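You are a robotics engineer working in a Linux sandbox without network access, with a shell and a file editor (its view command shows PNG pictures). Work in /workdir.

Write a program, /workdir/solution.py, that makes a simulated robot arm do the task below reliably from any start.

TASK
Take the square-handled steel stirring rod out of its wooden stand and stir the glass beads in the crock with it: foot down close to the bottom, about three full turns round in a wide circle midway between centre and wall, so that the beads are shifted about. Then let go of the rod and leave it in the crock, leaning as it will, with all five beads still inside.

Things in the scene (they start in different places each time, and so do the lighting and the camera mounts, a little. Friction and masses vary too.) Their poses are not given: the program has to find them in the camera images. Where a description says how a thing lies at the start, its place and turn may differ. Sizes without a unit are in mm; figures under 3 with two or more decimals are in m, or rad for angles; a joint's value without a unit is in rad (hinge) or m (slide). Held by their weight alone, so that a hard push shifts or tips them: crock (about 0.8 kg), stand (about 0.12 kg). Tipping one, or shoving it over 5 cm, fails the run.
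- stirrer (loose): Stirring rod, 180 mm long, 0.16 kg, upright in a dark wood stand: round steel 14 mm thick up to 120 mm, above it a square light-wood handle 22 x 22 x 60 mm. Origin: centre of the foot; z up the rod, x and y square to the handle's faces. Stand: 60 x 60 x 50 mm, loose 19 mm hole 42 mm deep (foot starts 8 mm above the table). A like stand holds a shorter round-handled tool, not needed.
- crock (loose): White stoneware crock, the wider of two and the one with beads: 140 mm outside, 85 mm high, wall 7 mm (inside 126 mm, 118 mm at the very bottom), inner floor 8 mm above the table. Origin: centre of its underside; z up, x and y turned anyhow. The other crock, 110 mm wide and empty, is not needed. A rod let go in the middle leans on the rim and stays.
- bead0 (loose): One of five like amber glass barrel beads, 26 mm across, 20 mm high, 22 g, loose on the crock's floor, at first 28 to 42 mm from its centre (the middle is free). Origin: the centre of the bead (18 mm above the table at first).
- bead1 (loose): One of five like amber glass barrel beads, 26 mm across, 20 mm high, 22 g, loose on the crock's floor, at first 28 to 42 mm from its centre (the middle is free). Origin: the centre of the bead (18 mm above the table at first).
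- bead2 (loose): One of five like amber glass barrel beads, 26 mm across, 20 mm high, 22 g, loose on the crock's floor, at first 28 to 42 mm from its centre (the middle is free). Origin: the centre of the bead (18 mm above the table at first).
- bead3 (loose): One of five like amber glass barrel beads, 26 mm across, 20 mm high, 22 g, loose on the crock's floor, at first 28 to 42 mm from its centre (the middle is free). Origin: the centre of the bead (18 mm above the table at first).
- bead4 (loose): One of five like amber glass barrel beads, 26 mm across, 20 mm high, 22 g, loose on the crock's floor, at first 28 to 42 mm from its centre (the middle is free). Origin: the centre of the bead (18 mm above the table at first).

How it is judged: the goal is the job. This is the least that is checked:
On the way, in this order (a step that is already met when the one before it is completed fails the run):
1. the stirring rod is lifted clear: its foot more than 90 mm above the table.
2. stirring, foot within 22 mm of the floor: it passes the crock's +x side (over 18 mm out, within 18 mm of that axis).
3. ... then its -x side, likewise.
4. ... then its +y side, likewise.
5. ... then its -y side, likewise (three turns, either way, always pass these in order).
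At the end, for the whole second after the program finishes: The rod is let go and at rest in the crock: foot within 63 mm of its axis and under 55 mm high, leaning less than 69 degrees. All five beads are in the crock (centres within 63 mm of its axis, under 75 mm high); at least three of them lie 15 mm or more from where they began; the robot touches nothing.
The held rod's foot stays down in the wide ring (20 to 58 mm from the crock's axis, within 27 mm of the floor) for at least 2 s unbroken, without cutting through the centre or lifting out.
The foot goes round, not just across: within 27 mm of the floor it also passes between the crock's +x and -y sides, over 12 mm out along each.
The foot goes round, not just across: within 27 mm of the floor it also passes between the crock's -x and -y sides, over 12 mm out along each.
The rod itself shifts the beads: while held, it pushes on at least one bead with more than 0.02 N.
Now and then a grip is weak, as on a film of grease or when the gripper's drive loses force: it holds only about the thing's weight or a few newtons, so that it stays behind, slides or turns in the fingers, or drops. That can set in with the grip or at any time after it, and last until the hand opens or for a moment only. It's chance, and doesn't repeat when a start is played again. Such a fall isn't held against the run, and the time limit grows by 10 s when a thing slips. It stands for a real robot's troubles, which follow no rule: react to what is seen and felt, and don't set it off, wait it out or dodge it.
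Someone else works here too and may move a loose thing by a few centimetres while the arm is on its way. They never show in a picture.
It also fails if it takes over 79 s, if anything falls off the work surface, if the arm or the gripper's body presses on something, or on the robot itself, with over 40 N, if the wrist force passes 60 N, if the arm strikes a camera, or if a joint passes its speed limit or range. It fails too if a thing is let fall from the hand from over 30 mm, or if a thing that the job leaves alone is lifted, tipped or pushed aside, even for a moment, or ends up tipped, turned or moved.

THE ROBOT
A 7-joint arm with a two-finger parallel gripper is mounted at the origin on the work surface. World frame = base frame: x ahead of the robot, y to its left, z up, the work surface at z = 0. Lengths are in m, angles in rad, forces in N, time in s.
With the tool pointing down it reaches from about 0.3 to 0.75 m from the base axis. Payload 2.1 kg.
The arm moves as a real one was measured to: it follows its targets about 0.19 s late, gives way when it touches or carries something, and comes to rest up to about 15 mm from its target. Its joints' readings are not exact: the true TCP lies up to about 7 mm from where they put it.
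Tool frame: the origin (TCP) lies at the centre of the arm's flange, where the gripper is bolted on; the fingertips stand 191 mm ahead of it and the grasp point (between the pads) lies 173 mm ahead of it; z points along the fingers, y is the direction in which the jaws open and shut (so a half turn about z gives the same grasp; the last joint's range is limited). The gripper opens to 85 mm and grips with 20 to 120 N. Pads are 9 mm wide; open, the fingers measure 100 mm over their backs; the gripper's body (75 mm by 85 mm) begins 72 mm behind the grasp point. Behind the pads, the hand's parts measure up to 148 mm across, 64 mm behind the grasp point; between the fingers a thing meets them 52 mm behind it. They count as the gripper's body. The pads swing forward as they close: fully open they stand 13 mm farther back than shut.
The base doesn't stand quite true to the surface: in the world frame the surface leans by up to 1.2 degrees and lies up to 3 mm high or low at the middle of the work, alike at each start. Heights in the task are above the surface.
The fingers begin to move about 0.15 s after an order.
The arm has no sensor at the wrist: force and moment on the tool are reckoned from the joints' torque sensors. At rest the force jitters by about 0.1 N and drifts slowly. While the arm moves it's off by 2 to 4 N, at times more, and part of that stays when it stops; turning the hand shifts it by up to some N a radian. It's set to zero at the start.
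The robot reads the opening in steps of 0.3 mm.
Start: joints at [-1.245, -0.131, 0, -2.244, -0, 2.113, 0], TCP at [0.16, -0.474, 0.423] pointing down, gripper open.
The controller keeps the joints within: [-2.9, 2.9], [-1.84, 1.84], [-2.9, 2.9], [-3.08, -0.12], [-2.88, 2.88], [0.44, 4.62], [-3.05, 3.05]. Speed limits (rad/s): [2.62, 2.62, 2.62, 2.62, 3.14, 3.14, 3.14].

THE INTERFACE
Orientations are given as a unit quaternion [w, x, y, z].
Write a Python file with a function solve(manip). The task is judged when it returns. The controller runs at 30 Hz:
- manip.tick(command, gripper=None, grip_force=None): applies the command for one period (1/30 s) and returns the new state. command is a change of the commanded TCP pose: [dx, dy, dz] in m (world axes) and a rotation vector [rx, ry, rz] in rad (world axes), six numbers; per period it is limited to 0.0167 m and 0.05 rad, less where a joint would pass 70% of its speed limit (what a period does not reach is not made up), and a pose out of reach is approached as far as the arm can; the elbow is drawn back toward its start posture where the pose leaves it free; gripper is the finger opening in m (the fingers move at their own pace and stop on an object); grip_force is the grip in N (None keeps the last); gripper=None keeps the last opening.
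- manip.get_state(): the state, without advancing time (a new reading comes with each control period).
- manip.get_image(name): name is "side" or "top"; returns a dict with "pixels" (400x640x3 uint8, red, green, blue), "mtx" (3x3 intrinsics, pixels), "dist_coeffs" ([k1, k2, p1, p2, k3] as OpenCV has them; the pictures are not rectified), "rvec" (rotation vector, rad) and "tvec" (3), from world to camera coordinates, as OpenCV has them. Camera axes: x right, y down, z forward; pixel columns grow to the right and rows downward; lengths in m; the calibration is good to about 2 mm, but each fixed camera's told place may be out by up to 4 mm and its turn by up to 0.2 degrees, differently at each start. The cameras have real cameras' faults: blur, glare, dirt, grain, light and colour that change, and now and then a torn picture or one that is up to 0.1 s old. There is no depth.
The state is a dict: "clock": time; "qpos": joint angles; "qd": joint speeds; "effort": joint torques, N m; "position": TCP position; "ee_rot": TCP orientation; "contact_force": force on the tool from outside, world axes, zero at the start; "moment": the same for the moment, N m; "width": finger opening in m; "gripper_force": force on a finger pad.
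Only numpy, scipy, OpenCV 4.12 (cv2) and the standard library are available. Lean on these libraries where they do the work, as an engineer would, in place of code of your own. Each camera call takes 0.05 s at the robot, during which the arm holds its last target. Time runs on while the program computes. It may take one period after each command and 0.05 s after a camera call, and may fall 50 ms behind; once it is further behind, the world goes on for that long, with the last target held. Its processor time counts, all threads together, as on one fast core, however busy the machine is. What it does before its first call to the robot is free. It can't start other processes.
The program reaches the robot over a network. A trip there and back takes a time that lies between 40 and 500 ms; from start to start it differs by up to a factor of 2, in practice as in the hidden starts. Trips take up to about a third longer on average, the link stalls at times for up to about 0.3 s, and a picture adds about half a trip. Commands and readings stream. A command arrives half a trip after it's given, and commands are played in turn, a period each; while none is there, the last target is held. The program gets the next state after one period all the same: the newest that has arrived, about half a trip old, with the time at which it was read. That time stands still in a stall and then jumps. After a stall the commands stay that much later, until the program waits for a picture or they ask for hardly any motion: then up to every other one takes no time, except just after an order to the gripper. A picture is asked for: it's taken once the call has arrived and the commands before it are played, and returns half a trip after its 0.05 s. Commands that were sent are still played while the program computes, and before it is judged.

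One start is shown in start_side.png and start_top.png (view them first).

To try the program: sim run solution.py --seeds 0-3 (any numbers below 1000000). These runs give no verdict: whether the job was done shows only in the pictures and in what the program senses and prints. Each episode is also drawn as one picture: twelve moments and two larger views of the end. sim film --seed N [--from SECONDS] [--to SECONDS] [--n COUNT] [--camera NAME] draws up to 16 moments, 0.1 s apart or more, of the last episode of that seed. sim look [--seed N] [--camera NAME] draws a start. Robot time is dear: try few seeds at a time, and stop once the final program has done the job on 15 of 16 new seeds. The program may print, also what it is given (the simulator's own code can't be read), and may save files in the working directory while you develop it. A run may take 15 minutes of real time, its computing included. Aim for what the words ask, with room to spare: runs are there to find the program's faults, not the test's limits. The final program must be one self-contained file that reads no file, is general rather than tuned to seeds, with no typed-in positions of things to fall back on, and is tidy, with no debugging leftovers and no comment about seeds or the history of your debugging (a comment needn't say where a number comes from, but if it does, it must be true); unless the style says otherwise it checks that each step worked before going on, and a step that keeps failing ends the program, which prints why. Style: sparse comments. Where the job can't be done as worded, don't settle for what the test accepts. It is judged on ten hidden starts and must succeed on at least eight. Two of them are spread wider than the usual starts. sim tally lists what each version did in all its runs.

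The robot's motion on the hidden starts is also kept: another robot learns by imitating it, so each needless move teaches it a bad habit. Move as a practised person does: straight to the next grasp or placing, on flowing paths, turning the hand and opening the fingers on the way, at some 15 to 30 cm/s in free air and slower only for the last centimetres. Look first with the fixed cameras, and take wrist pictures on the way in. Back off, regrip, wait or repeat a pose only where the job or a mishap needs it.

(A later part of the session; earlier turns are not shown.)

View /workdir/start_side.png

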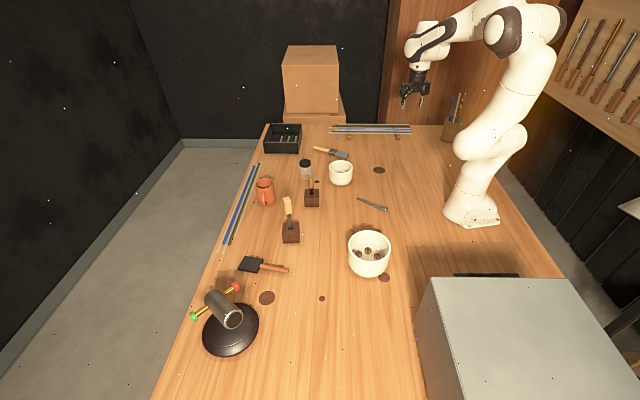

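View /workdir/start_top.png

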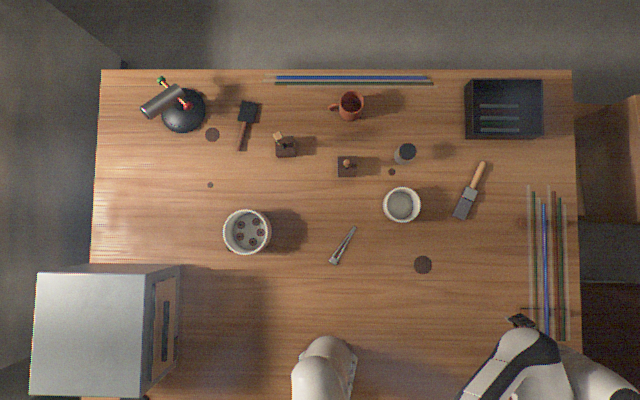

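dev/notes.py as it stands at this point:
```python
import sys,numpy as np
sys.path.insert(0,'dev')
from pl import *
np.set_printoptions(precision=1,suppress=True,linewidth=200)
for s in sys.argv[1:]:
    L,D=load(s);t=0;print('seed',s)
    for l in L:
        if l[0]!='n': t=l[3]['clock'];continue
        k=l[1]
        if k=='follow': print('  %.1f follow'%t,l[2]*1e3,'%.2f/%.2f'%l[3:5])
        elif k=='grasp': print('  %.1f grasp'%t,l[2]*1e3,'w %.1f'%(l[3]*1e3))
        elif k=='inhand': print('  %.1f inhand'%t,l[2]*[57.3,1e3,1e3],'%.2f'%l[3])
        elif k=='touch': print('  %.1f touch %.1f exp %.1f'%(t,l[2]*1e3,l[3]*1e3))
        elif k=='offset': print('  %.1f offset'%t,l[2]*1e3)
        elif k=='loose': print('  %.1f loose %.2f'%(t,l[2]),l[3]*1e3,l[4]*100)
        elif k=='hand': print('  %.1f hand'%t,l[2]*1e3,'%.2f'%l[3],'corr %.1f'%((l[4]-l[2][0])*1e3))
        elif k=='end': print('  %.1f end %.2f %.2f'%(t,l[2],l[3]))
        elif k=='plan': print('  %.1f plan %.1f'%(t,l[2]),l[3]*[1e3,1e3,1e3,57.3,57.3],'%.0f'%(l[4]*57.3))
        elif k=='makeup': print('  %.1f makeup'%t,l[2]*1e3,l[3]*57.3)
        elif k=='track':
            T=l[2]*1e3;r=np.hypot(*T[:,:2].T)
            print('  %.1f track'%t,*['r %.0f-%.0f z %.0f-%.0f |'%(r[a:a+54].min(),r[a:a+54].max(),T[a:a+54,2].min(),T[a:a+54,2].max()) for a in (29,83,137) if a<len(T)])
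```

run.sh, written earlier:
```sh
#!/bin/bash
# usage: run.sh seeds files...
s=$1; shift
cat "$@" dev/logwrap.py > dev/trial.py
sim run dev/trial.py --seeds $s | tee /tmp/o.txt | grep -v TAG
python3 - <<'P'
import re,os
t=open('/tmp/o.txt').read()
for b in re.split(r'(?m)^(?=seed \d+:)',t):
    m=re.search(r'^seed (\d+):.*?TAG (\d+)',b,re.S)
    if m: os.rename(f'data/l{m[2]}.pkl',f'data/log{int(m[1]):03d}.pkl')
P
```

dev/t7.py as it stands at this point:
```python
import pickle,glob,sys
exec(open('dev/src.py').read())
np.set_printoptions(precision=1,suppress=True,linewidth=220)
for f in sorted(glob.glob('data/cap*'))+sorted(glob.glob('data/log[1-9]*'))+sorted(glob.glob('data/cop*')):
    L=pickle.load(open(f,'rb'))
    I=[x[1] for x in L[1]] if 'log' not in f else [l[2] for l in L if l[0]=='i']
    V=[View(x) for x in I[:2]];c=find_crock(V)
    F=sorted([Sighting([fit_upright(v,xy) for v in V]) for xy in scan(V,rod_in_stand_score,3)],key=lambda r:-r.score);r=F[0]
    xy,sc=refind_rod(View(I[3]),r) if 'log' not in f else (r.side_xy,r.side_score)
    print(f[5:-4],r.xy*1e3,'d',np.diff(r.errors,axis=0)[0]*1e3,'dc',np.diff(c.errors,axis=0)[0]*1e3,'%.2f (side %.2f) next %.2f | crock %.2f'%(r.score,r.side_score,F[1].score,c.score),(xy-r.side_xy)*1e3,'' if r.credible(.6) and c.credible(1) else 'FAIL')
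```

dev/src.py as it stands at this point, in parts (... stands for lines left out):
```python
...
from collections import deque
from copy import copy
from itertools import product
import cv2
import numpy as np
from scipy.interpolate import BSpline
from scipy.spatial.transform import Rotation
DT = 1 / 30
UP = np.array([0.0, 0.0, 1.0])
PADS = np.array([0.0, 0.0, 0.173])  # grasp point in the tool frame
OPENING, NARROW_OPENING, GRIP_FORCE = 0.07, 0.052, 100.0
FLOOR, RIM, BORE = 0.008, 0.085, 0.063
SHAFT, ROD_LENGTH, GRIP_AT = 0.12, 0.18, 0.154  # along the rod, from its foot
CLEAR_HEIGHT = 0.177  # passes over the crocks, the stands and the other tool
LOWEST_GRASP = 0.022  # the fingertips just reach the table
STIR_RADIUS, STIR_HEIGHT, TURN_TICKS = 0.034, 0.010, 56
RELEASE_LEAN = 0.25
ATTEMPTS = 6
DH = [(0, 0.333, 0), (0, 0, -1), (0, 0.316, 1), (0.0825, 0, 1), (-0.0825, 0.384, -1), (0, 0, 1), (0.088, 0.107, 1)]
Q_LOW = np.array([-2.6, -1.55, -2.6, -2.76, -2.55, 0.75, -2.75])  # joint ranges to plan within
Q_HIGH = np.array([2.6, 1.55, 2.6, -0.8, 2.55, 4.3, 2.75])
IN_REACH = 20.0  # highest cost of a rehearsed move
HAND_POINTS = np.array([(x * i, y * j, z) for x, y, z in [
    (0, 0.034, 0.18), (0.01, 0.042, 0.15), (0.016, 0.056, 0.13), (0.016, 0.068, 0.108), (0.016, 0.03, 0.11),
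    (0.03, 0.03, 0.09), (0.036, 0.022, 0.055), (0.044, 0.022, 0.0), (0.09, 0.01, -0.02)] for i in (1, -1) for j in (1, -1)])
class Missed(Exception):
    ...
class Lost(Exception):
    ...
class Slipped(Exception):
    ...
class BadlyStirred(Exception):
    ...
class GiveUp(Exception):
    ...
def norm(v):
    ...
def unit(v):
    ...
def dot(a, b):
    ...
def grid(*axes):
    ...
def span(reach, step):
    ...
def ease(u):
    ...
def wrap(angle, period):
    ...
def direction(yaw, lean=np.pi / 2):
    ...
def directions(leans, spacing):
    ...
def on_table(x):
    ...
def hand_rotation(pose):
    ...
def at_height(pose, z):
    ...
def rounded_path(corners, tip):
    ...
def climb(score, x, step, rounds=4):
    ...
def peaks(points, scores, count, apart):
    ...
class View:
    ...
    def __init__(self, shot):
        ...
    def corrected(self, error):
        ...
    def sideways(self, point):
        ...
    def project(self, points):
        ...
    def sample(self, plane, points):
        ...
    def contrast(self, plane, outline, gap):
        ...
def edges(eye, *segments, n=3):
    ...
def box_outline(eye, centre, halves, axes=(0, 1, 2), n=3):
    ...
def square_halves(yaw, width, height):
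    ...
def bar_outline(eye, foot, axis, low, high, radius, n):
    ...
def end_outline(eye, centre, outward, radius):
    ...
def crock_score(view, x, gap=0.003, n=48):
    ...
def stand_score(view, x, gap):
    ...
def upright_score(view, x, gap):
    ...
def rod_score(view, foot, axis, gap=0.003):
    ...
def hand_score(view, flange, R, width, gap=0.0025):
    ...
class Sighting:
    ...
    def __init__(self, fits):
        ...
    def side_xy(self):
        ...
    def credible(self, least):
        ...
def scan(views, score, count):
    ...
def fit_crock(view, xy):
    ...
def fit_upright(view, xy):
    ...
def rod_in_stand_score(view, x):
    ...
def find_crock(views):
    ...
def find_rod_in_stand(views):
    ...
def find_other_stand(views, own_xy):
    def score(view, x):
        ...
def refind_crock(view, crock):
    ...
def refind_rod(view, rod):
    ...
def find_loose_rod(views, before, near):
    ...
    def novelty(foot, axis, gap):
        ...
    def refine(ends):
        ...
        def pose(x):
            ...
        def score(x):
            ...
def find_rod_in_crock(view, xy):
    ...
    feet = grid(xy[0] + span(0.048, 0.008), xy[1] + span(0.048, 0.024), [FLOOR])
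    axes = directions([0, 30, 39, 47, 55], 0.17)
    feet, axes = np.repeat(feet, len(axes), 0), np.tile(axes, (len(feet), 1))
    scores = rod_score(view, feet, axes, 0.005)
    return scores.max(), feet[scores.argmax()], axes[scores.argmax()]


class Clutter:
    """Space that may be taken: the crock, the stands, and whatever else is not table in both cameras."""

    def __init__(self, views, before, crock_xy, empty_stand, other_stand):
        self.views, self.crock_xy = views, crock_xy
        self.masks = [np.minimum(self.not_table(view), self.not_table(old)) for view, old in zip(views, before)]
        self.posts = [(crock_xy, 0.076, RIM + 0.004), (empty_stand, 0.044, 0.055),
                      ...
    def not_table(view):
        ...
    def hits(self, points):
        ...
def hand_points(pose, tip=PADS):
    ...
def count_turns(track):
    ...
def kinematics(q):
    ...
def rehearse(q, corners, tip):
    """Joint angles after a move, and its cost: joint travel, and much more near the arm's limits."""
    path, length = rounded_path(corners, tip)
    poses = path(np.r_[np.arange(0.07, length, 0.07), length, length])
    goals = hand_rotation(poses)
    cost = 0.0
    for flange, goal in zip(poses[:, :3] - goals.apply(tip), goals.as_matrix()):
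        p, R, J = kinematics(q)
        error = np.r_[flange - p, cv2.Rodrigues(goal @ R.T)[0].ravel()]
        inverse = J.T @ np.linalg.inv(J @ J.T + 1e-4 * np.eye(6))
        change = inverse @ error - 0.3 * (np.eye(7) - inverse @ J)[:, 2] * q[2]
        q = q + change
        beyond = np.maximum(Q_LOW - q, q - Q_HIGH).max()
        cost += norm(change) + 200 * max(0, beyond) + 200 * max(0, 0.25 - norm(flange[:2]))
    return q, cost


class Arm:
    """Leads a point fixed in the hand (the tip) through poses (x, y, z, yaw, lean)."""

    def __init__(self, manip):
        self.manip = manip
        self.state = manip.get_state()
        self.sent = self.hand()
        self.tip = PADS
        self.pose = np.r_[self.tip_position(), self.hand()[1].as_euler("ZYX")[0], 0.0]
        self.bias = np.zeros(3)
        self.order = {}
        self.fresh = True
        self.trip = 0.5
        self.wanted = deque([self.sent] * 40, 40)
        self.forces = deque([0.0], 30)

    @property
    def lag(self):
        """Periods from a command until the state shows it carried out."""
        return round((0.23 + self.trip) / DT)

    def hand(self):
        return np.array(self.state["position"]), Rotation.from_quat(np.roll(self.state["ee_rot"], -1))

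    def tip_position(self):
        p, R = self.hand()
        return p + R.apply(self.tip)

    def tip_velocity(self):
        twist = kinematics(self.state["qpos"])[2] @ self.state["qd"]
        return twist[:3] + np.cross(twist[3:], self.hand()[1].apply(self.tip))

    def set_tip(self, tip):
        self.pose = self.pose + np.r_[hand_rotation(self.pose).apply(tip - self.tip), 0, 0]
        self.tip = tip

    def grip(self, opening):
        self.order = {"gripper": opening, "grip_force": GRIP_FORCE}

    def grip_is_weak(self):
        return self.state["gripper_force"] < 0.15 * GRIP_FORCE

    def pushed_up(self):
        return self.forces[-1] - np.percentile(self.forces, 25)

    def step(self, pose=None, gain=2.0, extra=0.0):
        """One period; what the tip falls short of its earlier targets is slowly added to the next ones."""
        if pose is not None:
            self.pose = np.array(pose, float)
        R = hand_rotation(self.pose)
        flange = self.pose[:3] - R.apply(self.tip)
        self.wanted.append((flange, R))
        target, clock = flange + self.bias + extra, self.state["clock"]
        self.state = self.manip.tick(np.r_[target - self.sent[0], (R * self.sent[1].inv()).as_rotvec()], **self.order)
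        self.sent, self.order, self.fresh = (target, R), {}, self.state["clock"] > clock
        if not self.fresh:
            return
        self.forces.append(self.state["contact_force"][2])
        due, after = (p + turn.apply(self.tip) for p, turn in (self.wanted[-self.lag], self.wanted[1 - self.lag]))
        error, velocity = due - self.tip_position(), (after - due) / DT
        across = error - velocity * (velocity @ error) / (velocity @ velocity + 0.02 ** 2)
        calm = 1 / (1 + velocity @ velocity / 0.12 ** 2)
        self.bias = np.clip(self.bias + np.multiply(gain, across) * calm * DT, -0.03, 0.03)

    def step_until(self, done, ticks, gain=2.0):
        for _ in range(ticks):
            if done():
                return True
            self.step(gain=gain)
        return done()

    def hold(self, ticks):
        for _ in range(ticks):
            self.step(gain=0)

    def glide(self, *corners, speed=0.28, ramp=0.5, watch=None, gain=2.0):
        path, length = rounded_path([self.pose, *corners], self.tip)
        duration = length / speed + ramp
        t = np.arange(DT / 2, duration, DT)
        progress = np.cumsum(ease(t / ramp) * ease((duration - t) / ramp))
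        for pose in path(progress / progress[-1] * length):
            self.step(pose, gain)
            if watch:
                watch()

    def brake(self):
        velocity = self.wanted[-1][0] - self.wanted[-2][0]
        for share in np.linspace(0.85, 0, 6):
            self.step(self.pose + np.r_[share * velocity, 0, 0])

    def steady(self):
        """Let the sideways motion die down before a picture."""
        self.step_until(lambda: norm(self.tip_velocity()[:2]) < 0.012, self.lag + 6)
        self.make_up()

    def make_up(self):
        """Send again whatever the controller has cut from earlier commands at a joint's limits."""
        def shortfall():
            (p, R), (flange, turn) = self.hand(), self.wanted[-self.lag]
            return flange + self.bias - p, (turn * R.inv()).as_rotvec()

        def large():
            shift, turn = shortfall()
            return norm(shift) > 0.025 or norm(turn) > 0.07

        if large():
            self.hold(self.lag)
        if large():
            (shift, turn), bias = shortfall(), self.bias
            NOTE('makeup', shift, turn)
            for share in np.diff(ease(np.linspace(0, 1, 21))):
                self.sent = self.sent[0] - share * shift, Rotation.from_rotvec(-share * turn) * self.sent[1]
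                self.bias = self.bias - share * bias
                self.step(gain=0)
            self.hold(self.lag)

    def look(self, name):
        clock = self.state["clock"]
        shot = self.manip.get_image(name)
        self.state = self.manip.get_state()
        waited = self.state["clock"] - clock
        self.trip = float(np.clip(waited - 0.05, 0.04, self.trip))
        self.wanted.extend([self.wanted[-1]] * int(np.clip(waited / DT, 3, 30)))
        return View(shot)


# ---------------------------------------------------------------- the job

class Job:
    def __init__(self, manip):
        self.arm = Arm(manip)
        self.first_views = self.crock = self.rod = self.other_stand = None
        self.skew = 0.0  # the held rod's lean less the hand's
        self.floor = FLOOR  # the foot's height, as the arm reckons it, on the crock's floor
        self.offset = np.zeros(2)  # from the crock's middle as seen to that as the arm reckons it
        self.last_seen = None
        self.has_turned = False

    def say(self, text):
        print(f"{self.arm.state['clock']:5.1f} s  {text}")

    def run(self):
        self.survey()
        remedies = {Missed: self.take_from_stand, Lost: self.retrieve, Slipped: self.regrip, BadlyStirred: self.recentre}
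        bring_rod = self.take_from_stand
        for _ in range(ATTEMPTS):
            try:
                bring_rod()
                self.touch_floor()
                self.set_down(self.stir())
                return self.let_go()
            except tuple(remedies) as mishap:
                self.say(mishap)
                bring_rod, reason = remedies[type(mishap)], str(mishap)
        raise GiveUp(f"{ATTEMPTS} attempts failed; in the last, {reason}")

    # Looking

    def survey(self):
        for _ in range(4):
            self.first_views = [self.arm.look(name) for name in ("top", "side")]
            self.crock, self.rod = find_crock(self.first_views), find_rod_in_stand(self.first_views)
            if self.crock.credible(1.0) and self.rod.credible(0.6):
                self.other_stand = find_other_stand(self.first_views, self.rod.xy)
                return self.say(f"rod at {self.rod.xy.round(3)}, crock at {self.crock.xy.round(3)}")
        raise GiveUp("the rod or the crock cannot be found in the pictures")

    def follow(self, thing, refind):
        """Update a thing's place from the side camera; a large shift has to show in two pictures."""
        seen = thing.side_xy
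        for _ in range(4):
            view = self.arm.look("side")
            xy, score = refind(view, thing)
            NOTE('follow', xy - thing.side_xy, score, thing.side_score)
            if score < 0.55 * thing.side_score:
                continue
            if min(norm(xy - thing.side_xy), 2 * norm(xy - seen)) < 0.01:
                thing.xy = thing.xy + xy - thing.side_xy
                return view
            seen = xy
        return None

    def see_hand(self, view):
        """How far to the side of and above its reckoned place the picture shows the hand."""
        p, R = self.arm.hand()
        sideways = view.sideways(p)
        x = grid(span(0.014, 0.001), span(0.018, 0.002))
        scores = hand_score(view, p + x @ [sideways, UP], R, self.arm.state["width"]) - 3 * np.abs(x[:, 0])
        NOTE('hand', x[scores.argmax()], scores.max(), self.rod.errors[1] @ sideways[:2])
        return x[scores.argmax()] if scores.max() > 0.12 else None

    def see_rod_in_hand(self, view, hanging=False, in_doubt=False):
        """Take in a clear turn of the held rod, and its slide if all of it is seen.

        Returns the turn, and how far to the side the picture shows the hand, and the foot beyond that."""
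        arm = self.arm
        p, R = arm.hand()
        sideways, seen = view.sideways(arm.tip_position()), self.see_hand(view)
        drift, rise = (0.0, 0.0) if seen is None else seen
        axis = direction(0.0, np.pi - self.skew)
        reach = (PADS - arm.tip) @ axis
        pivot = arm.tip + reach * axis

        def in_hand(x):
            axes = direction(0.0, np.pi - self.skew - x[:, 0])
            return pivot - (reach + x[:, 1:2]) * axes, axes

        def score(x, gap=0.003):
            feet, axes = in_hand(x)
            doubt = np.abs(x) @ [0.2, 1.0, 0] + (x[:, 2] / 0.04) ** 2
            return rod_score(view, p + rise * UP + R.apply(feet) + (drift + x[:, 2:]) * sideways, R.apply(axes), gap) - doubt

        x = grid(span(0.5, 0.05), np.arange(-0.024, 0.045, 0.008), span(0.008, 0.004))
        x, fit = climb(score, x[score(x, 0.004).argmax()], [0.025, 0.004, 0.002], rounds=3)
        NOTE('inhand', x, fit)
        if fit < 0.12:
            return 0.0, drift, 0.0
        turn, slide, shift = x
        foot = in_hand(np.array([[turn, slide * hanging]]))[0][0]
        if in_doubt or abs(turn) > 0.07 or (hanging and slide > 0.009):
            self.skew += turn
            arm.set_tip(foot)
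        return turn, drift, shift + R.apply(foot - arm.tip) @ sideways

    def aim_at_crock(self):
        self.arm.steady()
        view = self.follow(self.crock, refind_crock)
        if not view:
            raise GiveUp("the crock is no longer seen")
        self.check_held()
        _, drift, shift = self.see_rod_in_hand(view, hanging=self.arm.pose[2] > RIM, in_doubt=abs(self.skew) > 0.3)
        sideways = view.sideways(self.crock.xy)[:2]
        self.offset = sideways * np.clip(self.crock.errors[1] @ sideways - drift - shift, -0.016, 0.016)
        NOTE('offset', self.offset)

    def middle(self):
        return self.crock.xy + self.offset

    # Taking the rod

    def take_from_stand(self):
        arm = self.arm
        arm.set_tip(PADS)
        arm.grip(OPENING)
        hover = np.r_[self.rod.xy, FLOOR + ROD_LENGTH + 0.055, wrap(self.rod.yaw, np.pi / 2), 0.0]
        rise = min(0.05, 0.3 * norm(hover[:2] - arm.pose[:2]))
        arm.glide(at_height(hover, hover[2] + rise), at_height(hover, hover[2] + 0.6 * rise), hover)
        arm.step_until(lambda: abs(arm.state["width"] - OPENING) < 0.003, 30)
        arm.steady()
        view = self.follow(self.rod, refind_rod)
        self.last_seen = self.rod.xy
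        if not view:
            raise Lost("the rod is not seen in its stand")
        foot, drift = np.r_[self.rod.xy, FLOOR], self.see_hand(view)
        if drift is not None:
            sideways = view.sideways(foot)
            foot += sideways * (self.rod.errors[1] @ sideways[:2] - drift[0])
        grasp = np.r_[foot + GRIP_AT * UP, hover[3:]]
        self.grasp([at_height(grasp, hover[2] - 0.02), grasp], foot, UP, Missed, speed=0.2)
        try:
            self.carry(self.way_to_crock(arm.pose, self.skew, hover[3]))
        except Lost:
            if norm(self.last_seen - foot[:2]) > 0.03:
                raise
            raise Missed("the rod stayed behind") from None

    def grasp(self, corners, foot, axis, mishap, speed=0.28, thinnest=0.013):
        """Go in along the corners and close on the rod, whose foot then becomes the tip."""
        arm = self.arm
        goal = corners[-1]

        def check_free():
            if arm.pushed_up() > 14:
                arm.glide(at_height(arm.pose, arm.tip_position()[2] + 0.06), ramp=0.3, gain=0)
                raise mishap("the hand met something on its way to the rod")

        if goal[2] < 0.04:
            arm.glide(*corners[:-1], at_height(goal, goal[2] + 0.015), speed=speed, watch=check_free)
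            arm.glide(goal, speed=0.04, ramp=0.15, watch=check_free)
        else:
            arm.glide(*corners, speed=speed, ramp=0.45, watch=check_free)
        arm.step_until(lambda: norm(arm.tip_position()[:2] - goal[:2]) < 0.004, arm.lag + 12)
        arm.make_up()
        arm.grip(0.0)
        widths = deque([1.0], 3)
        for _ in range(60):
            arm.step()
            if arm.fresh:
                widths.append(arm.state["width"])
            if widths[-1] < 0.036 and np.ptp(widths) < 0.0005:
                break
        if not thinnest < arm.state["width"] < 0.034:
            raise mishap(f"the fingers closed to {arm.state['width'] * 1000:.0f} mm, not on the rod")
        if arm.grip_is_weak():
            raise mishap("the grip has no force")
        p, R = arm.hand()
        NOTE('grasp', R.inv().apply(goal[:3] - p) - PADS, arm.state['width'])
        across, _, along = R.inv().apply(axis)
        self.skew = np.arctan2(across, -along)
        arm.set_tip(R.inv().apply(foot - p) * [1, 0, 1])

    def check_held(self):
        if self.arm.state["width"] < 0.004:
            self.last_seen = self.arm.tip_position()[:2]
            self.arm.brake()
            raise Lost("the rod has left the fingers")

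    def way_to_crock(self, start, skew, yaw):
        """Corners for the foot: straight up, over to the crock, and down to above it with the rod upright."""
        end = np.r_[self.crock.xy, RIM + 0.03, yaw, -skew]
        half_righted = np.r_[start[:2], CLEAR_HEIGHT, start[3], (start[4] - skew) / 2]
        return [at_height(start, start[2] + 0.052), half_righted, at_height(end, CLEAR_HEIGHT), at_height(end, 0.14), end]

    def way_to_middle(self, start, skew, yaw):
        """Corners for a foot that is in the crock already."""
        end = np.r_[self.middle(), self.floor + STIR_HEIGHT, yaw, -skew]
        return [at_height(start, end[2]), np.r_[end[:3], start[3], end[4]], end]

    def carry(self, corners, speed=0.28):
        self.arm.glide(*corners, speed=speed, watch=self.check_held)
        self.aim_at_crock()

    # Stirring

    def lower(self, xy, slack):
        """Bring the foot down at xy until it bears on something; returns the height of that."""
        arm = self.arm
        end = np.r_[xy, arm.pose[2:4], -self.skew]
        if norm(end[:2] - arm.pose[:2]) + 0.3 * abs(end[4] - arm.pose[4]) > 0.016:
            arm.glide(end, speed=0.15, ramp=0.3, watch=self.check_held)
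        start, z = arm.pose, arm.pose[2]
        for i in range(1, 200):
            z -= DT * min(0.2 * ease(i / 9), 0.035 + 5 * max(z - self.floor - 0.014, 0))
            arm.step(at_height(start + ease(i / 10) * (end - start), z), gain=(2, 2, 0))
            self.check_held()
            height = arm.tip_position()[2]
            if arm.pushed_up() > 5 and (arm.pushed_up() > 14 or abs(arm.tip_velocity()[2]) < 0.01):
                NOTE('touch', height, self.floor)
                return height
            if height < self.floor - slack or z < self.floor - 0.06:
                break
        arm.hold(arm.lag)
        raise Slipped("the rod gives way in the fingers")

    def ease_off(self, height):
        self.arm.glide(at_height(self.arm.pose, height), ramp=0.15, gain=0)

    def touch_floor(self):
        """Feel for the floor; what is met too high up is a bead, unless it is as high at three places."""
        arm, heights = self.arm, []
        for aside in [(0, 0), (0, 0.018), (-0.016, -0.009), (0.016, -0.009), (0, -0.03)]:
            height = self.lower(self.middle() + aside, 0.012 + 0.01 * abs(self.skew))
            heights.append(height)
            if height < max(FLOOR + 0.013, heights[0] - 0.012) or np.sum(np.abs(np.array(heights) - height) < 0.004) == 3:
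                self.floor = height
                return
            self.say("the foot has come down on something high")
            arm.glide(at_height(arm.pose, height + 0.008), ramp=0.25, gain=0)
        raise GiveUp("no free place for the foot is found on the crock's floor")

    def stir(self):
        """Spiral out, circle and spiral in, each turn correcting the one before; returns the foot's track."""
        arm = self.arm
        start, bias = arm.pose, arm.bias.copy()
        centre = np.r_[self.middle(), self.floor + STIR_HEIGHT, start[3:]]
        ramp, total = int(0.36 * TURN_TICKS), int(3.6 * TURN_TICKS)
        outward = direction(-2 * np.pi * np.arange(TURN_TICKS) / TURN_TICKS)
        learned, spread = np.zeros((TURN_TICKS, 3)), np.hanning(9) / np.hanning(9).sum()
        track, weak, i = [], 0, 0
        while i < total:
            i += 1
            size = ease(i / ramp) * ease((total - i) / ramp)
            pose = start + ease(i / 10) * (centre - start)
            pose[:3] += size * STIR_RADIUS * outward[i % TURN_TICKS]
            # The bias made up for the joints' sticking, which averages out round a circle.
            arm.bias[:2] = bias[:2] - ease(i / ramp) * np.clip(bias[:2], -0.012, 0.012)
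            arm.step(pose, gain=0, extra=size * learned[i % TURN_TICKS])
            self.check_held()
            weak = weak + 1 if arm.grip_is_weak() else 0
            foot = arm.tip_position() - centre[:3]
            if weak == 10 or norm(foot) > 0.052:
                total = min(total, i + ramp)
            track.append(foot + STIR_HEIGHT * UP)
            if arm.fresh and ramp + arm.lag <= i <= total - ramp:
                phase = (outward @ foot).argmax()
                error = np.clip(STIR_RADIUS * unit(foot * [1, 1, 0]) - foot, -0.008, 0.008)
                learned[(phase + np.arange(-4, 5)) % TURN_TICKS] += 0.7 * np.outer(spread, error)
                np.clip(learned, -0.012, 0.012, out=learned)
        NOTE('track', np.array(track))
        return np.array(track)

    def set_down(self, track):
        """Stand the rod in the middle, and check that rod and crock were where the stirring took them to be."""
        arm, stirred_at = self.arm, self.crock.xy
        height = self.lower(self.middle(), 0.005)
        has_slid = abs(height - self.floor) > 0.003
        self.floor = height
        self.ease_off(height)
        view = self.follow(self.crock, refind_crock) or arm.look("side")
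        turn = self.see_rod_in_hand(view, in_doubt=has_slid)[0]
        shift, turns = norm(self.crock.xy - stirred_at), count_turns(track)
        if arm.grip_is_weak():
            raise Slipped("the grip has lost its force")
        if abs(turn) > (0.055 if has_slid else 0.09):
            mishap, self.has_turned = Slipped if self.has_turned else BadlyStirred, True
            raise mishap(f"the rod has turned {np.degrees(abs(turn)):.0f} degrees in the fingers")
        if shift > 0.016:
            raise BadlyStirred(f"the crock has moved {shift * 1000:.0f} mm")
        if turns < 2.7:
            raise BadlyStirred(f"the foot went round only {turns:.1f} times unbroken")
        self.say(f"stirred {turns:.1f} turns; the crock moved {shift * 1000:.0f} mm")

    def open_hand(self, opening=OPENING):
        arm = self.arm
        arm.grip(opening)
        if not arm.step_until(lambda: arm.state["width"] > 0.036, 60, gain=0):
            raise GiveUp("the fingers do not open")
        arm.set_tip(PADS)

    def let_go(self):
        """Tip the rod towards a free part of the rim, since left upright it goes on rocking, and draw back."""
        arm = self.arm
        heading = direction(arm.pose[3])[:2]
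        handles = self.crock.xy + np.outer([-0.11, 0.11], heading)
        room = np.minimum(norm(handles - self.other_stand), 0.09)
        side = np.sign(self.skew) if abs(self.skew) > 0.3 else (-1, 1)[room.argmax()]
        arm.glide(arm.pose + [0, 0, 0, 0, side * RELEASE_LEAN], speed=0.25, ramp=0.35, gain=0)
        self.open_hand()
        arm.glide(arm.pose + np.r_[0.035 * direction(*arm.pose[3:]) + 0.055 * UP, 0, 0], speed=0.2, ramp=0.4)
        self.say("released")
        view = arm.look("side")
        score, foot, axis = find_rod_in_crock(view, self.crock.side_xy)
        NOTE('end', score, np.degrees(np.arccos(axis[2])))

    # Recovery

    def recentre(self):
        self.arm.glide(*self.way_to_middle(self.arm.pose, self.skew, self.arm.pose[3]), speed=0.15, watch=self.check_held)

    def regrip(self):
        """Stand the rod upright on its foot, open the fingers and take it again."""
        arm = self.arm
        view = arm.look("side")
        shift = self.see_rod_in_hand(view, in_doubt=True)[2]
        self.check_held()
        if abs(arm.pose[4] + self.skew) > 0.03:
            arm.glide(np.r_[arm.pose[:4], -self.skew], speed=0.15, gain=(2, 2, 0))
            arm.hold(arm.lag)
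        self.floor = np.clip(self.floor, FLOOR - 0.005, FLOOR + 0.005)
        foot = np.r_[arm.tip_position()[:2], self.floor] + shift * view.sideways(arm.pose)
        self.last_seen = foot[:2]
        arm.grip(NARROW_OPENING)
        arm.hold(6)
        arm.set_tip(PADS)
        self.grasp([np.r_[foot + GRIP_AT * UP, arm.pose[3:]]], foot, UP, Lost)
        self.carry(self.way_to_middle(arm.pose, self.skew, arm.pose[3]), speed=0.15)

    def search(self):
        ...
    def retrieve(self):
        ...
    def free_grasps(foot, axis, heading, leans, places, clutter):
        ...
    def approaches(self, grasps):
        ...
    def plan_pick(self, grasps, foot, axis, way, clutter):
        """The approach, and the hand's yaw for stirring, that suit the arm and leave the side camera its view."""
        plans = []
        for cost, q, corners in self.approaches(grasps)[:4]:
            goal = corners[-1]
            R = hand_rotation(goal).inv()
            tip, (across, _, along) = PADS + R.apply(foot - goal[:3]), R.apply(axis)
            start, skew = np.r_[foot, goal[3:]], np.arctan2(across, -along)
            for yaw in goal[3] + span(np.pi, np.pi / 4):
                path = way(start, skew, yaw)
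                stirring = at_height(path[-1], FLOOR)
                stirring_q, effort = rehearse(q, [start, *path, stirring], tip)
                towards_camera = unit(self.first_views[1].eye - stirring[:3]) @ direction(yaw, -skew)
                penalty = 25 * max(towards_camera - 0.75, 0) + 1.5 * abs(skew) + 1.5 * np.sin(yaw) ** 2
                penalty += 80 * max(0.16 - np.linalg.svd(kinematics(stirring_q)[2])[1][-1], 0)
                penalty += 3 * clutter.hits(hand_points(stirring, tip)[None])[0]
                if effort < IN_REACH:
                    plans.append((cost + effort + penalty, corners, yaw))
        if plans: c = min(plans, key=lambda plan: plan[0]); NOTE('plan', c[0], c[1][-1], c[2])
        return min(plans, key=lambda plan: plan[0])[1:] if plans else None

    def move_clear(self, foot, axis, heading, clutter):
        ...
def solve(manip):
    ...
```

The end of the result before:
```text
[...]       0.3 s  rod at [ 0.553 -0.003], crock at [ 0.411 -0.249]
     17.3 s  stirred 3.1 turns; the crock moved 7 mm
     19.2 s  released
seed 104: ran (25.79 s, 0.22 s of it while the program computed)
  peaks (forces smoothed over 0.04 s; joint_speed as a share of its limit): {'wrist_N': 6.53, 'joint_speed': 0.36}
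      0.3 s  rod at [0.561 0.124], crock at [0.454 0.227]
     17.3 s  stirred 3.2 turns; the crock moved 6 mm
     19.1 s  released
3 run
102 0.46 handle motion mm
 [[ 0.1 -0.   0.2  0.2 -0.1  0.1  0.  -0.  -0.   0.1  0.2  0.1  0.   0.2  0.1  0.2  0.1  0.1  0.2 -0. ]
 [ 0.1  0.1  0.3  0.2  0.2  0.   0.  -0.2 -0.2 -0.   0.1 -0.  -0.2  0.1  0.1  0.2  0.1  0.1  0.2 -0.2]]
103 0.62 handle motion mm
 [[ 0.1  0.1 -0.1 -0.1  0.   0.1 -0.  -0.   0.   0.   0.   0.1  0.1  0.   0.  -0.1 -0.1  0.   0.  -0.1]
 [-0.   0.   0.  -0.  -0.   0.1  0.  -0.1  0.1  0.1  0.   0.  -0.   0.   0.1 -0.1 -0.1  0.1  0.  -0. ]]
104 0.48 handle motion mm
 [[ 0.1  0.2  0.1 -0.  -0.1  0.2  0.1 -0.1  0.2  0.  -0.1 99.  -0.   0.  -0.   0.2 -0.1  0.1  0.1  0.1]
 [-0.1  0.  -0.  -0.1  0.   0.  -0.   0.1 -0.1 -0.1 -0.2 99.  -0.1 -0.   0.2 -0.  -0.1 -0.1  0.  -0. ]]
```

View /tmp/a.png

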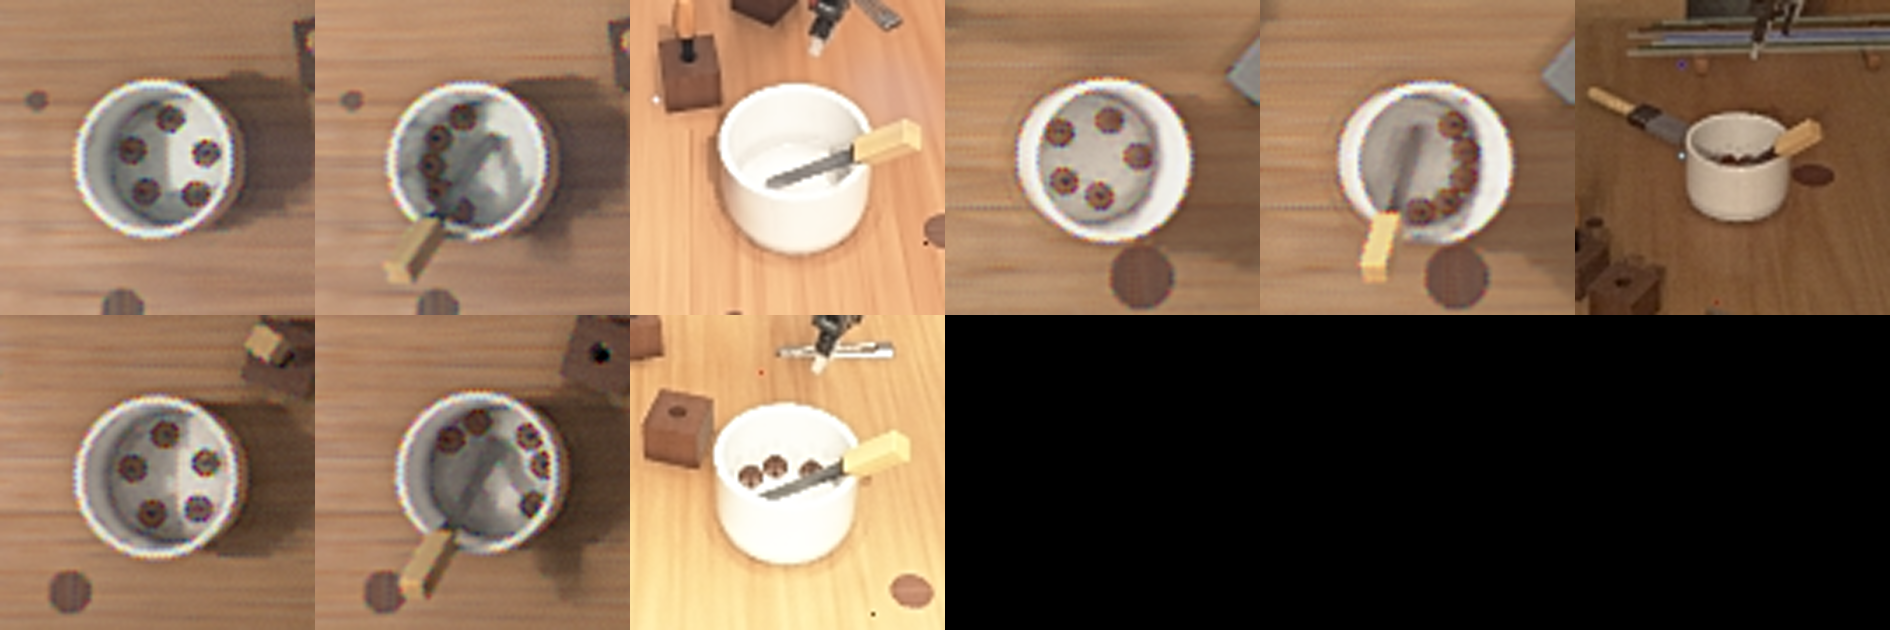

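```bash
cd /workdir; python3 - <<'E'
s=open('dev/src.py').read()
def rep(a,b,n=1):
    global s
    assert s.count(a)==n,a
    s=s.replace(a,b)
def between(a,b,new):
    global s
    i=s.index(a);j=s.index(b,i);s=s[:i]+new+s[j:]
between('        self.say("released")',"    # Recovery",'''        view = arm.look("side")
        for _ in range(10):
            score, foot, axis = find_rod_in_crock(view, self.crock.side_xy)
            earlier, view = view, arm.look("side")
            NOTE('end', score, motion(earlier, view, foot + GRIP_AT * axis))
            if score > 0.15 and motion(earlier, view, foot + GRIP_AT * axis) < 0.25:
                return self.say("the rod is at rest in the crock")
            arm.hold(6)
        raise GiveUp("the rod is let go, but it is not seen at rest in the crock")

''')
rep("class Clutter:",'''def motion(earlier, later, point):
    """How many pixels the picture around a point has shifted."""
    patches = [cv2.getRectSubPix(view.light, (26, 26), view.project(point).tolist()) for view in (earlier, later)]
    try:
        return norm(cv2.findTransformECC(*patches, np.eye(2, 3, dtype=np.float32), cv2.MOTION_TRANSLATION)[1][:, 2])
    except cv2.error:
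        return np.inf


class Clutter:''')
rep("        if plans: c = min(plans, key=lambda plan: plan[0]); NOTE('plan', c[0], c[1][-1], c[2])\n","        NOTE('plans', sorted(p[0] for p in plans)[:3])\n")
open('dev/src.py','w').write(s)
E
cat > dev/h_move.py <<'E'

_survey=Job.survey
def survey(self):
    _survey(self)
    k=int(abs(self.rod.xy[0])*1e3)
    a,b=SHIFTS
    self.rod.xy=self.rod.xy+a; self.crock.xy=self.crock.xy+b; print('INJECT belief shift',a,b)
Job.survey=survey
E
echo "SHIFTS=([0,.045],[.035,-.03])" > dev/m.py; dev/run.sh 106 dev/src.py dev/m.py dev/h_move.py | grep -v -e printed
echo "SHIFTS=([-.04,-.02],[-.02,.045])" > dev/m.py; dev/run.sh 107 dev/src.py dev/m.py dev/h_move.py | grep -v -e printed
echo "AT=(2,4)" > dev/at.py; sed 's/+7: return/+22: return/' dev/h_drop.py > dev/h_stay.py;  dev/run.sh 108 dev/src.py dev/at.py dev/h_stay.py | grep -v -e printed
echo "AT=(20,22)" > dev/at.py; dev/run.sh 109 dev/src.py dev/at.py dev/h_drop.py | grep -v -e printed
python3 dev/notes.py 106 107 108 109; sim tally | tail -30
```

```text
seed 106: ran (22.55 s, 0.34 s of it while the program computed)
  peaks (forces smoothed over 0.04 s; joint_speed as a share of its limit): {'wrist_N': 6.33, 'joint_speed': 0.38}
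      0.2 s  rod at [ 0.669 -0.081], crock at [ 0.526 -0.267]
    INJECT belief shift [0, 0.045] [0.035, -0.03]
     19.1 s  stirred 3.1 turns; the crock moved 6 mm
     21.2 s  the rod is at rest in the crock
seed 106 drawn, picture: /workdir/pics/film_142_106.png
1 run
seed 107: ran (56.97 s, 1.52 s of it while the program computed)
  peaks (forces smoothed over 0.04 s; joint_speed as a share of its limit): {'wrist_N': 24.53, 'joint_speed': 0.58}
      0.3 s  rod at [0.631 0.172], crock at [0.494 0.332]
    INJECT belief shift [-0.04, -0.02] [-0.02, 0.045]
      7.6 s  the rod stayed behind
     23.3 s  the rod has turned 21 degrees in the fingers
     33.2 s  the rod has turned 5 degrees in the fingers
     35.7 s  the fingers closed to 0 mm, not on the rod
     39.1 s  rod found with its foot at [0.554 0.403], leaning 79 degrees
     43.9 s  the fingers closed to 0 mm, not on the rod
     48.9 s  rod found with its foot at [0.61 0.21], leaning 88 degrees
     55.6 s  the rod is laid down where there is room at its handle
    Gave up: 6 attempts failed; in the last, the rod is laid down where there is room at its handle
seed 107 drawn, picture: /workdir/pics/film_143_107.png
1 run
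seed 108: ran (26.26 s, 0.21 s of it while the program computed)
  peaks (forces smoothed over 0.04 s; joint_speed as a share of its limit): {'wrist_N': 6.33, 'joint_speed': 0.36}
      0.3 s  rod at [0.678 0.065], crock at [0.522 0.271]
    INJECT drop 3 5.9333
      7.3 s  the rod stayed behind
     22.7 s  stirred 3.2 turns; the crock moved 3 mm
     24.9 s  the rod is at rest in the crock
seed 108 drawn, picture: /workdir/pics/film_144_108.png
1 run
seed 109: ran (11.92 s, 0.96 s of it while the program computed)
  peaks (forces smoothed over 0.04 s; joint_speed as a share of its limit): {'wrist_N': 2.93, 'joint_speed': 0.35}
      0.3 s  rod at [0.545 0.161], crock at [ 0.584 -0.335]
    INJECT drop 20 6.325
      7.2 s  the rod has left the fingers
      9.9 s  rod found with its foot at [0.324 0.02 ], leaning 89 degrees
    Gave up: the hand cannot get at the dropped rod
seed 109 drawn, picture: /workdir/pics/film_145_109.png
1 run
seed 106
  4.4 follow [  0.5 -46. ] 0.65/0.63
  4.5 follow [  0.  -45.5] 0.65/0.63
  4.5 hand [3. 4.] 0.26 corr -4.2
  6.3 grasp [-4.   2.  -0.5] w 19.7
  8.9 follow [-35.5  32. ] 0.80/0.78
  9.1 follow [-35.  30.] 0.83/0.78
  9.1 hand [0. 6.] 0.39 corr -1.7
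  9.1 inhand [ 2.9  3.  -0.5] 0.42
  9.1 offset [9.1 0.1]
  11.2 touch 8.6 exp 8.0
  17.9 track r 28-41 z 6-16 | r 32-39 z 7-12 | r 31-38 z 9-11 |
  18.7 touch 8.6 exp 8.6
  19.1 follow [3.  5.5] 0.73/0.78
  19.1 hand [0. 4.] 0.37 corr -1.8
  19.1 inhand [2.9 0.  0.5] 0.36
  21.2 end 0.45 0.02
seed 107
  4.5 follow [40. 20.] 0.65/0.66
  4.7 follow [40. 20.] 0.65/0.66
  4.7 hand [3. 2.] 0.41 corr -3.2
  6.5 grasp [-3.4 -2.3  2.7] w 20.8
  8.7 follow [-0.5 -3.5] 0.63/0.66
  8.7 hand [2. 2.] 0.43 corr -2.4
  10.2 grasp [-0.2  0.7 -0.5] w 20.0
  12.9 follow [ 20.5 -44.5] 1.06/1.12
  13.1 follow [ 20. -45.] 1.06/1.12
  13.1 hand [2. 4.] 0.43 corr -1.6
  13.1 inhand [-4.7  4.   1.5] 0.33
  13.1 offset [ 1.9 -0.2]
  15.5 touch 1.5 exp 8.0
  22.2 track r 28-46 z 7-17 | r 30-40 z 9-14 | r 33-37 z 9-12 |
  22.9 touch 1.6 exp 1.5
  23.3 follow [0.  0.5] 1.01/1.12
  23.3 hand [2. 4.] 0.38 corr -1.8
  23.3 inhand [-21.5  27.   -2. ] 0.23
  25.4 touch -8.8 exp 1.6
  32.1 track r 22-40 z 1-10 | r 26-38 z 6-11 | r 31-37 z 7-10 |
  32.7 touch -9.8 exp -8.8
  33.0 follow [-32.5 -21. ] 0.93/1.12
  33.2 follow [-33. -21.] 0.94/1.12
  33.2 hand [-1.  0.] 0.40 corr 0.9
  33.2 inhand [-5.4  9.   0.5] 0.24
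  33.3 hand [-1.  0.] 0.40 corr 0.9
  33.3 inhand [0.  9.  0.5] 0.27
  39.1 loose 0.57 [554.  403.5   4.3] [-89.5 -40.3  19.3]
  39.1 plan 10.0 [540.5 397.4  22.   24.2  22.9] -66
  47.6 makeup [-16.8 -13.    1.1] [ 1.4 -4.4  0.8]
  48.9 loose 1.32 [610.4 209.9   6.5] [-52.   85.3   3.5]
  48.9 plan 1.3 [584.4 252.6  22.  -58.6  -0. ] -59
  53.4 grasp [-0.9  2.9  1.8] w 6.9
seed 108
  4.5 follow [-1.  -0.5] 0.59/0.58
  4.5 hand [2. 2.] 0.37 corr -5.0
  6.0 grasp [-2.   1.4 -0.8] w 20.3
  9.1 follow [-1.5 -1. ] 0.59/0.58
  9.1 hand [2. 4.] 0.40 corr -5.0
  10.6 grasp [-3.8  1.8 -1.1] w 20.3
  13.2 follow [ 0.  -0.5] 1.10/1.14
  13.2 hand [-1.  4.] 0.47 corr -1.5
  13.2 inhand [0.  5.  1.5] 0.46
  13.2 offset [ 1.6 -0. ]
  14.9 touch 4.7 exp 8.0
  21.6 track r 29-45 z 5-15 | r 30-40 z 8-13 | r 30-37 z 9-12 |
  22.4 touch 4.8 exp 4.7
  22.7 follow [-0.5  2.5] 1.05/1.14
  22.7 hand [0. 4.] 0.44 corr -2.5
  22.7 inhand [0. 2. 1.] 0.41
  24.9 end 0.80 0.03
seed 109
  4.3 follow [0.  0.5] 0.58/0.59
  4.3 hand [5. 2.] 0.43 corr -5.1
  5.8 grasp [-2.3 -1.  -0.7] w 20.0
  9.9 loose 0.49 [323.6  20.    4.1] [-96.2  27.3   2.3]
versions 1-8: 54 runs
version 9, dev/trial.py: 2 runs, on seeds 13-14; peak wrist force 17 N, highest fall 9 mm, largest shift of a thing to be left alone 2 mm
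version 10, dev/trial.py: 2 runs, on seeds 15-16; peak wrist force 8 N, highest fall 0 mm, largest shift of a thing to be left alone 3 mm
version 11, dev/trial.py: 1 runs, on seeds 14; peak wrist force 8 N, highest fall 7 mm, largest shift of a thing to be left alone 2 mm
version 12, dev/trial.py: 2 runs, on seeds 16-17; peak wrist force 9 N, highest fall 0 mm, largest shift of a thing to be left alone 1 mm
version 13, dev/trial.py: 1 runs, on seeds 18; peak wrist force 6 N, highest fall 3 mm, largest shift of a thing to be left alone 0 mm
version 14, dev/trial.py: 6 runs, on seeds 100-105; peak wrist force 9 N, highest fall 1 mm, largest shift of a thing to be left alone 5 mm
version 15, dev/cap2.py: 70 runs, on seeds 200-269; peak wrist force 0 N, highest fall 0 mm, largest shift of a thing to be left alone 0 mm
version 16, dev/trial.py: 3 runs, on seeds 102-104; peak wrist force 7 N, highest fall 0 mm, largest shift of a thing to be left alone 5 mm
version 17, dev/trial.py: 1 runs, on seeds 106; peak wrist force 6 N, highest fall 0 mm, largest shift of a thing to be left alone 0 mm
version 18, dev/trial.py: 1 runs, on seeds 107; peak wrist force 24 N, highest fall 1 mm, largest shift of a thing to be left alone 7 mm
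version 19, dev/trial.py: 1 runs, on seeds 108; peak wrist force 6 N, highest fall 0 mm, largest shift of a thing to be left alone 1 mm
version 20, dev/trial.py: 1 runs, on seeds 109; peak wrist force 3 N, highest fall 22 mm, largest shift of a thing to be left alone 5 mm
The program as it stands hasn't run.
```

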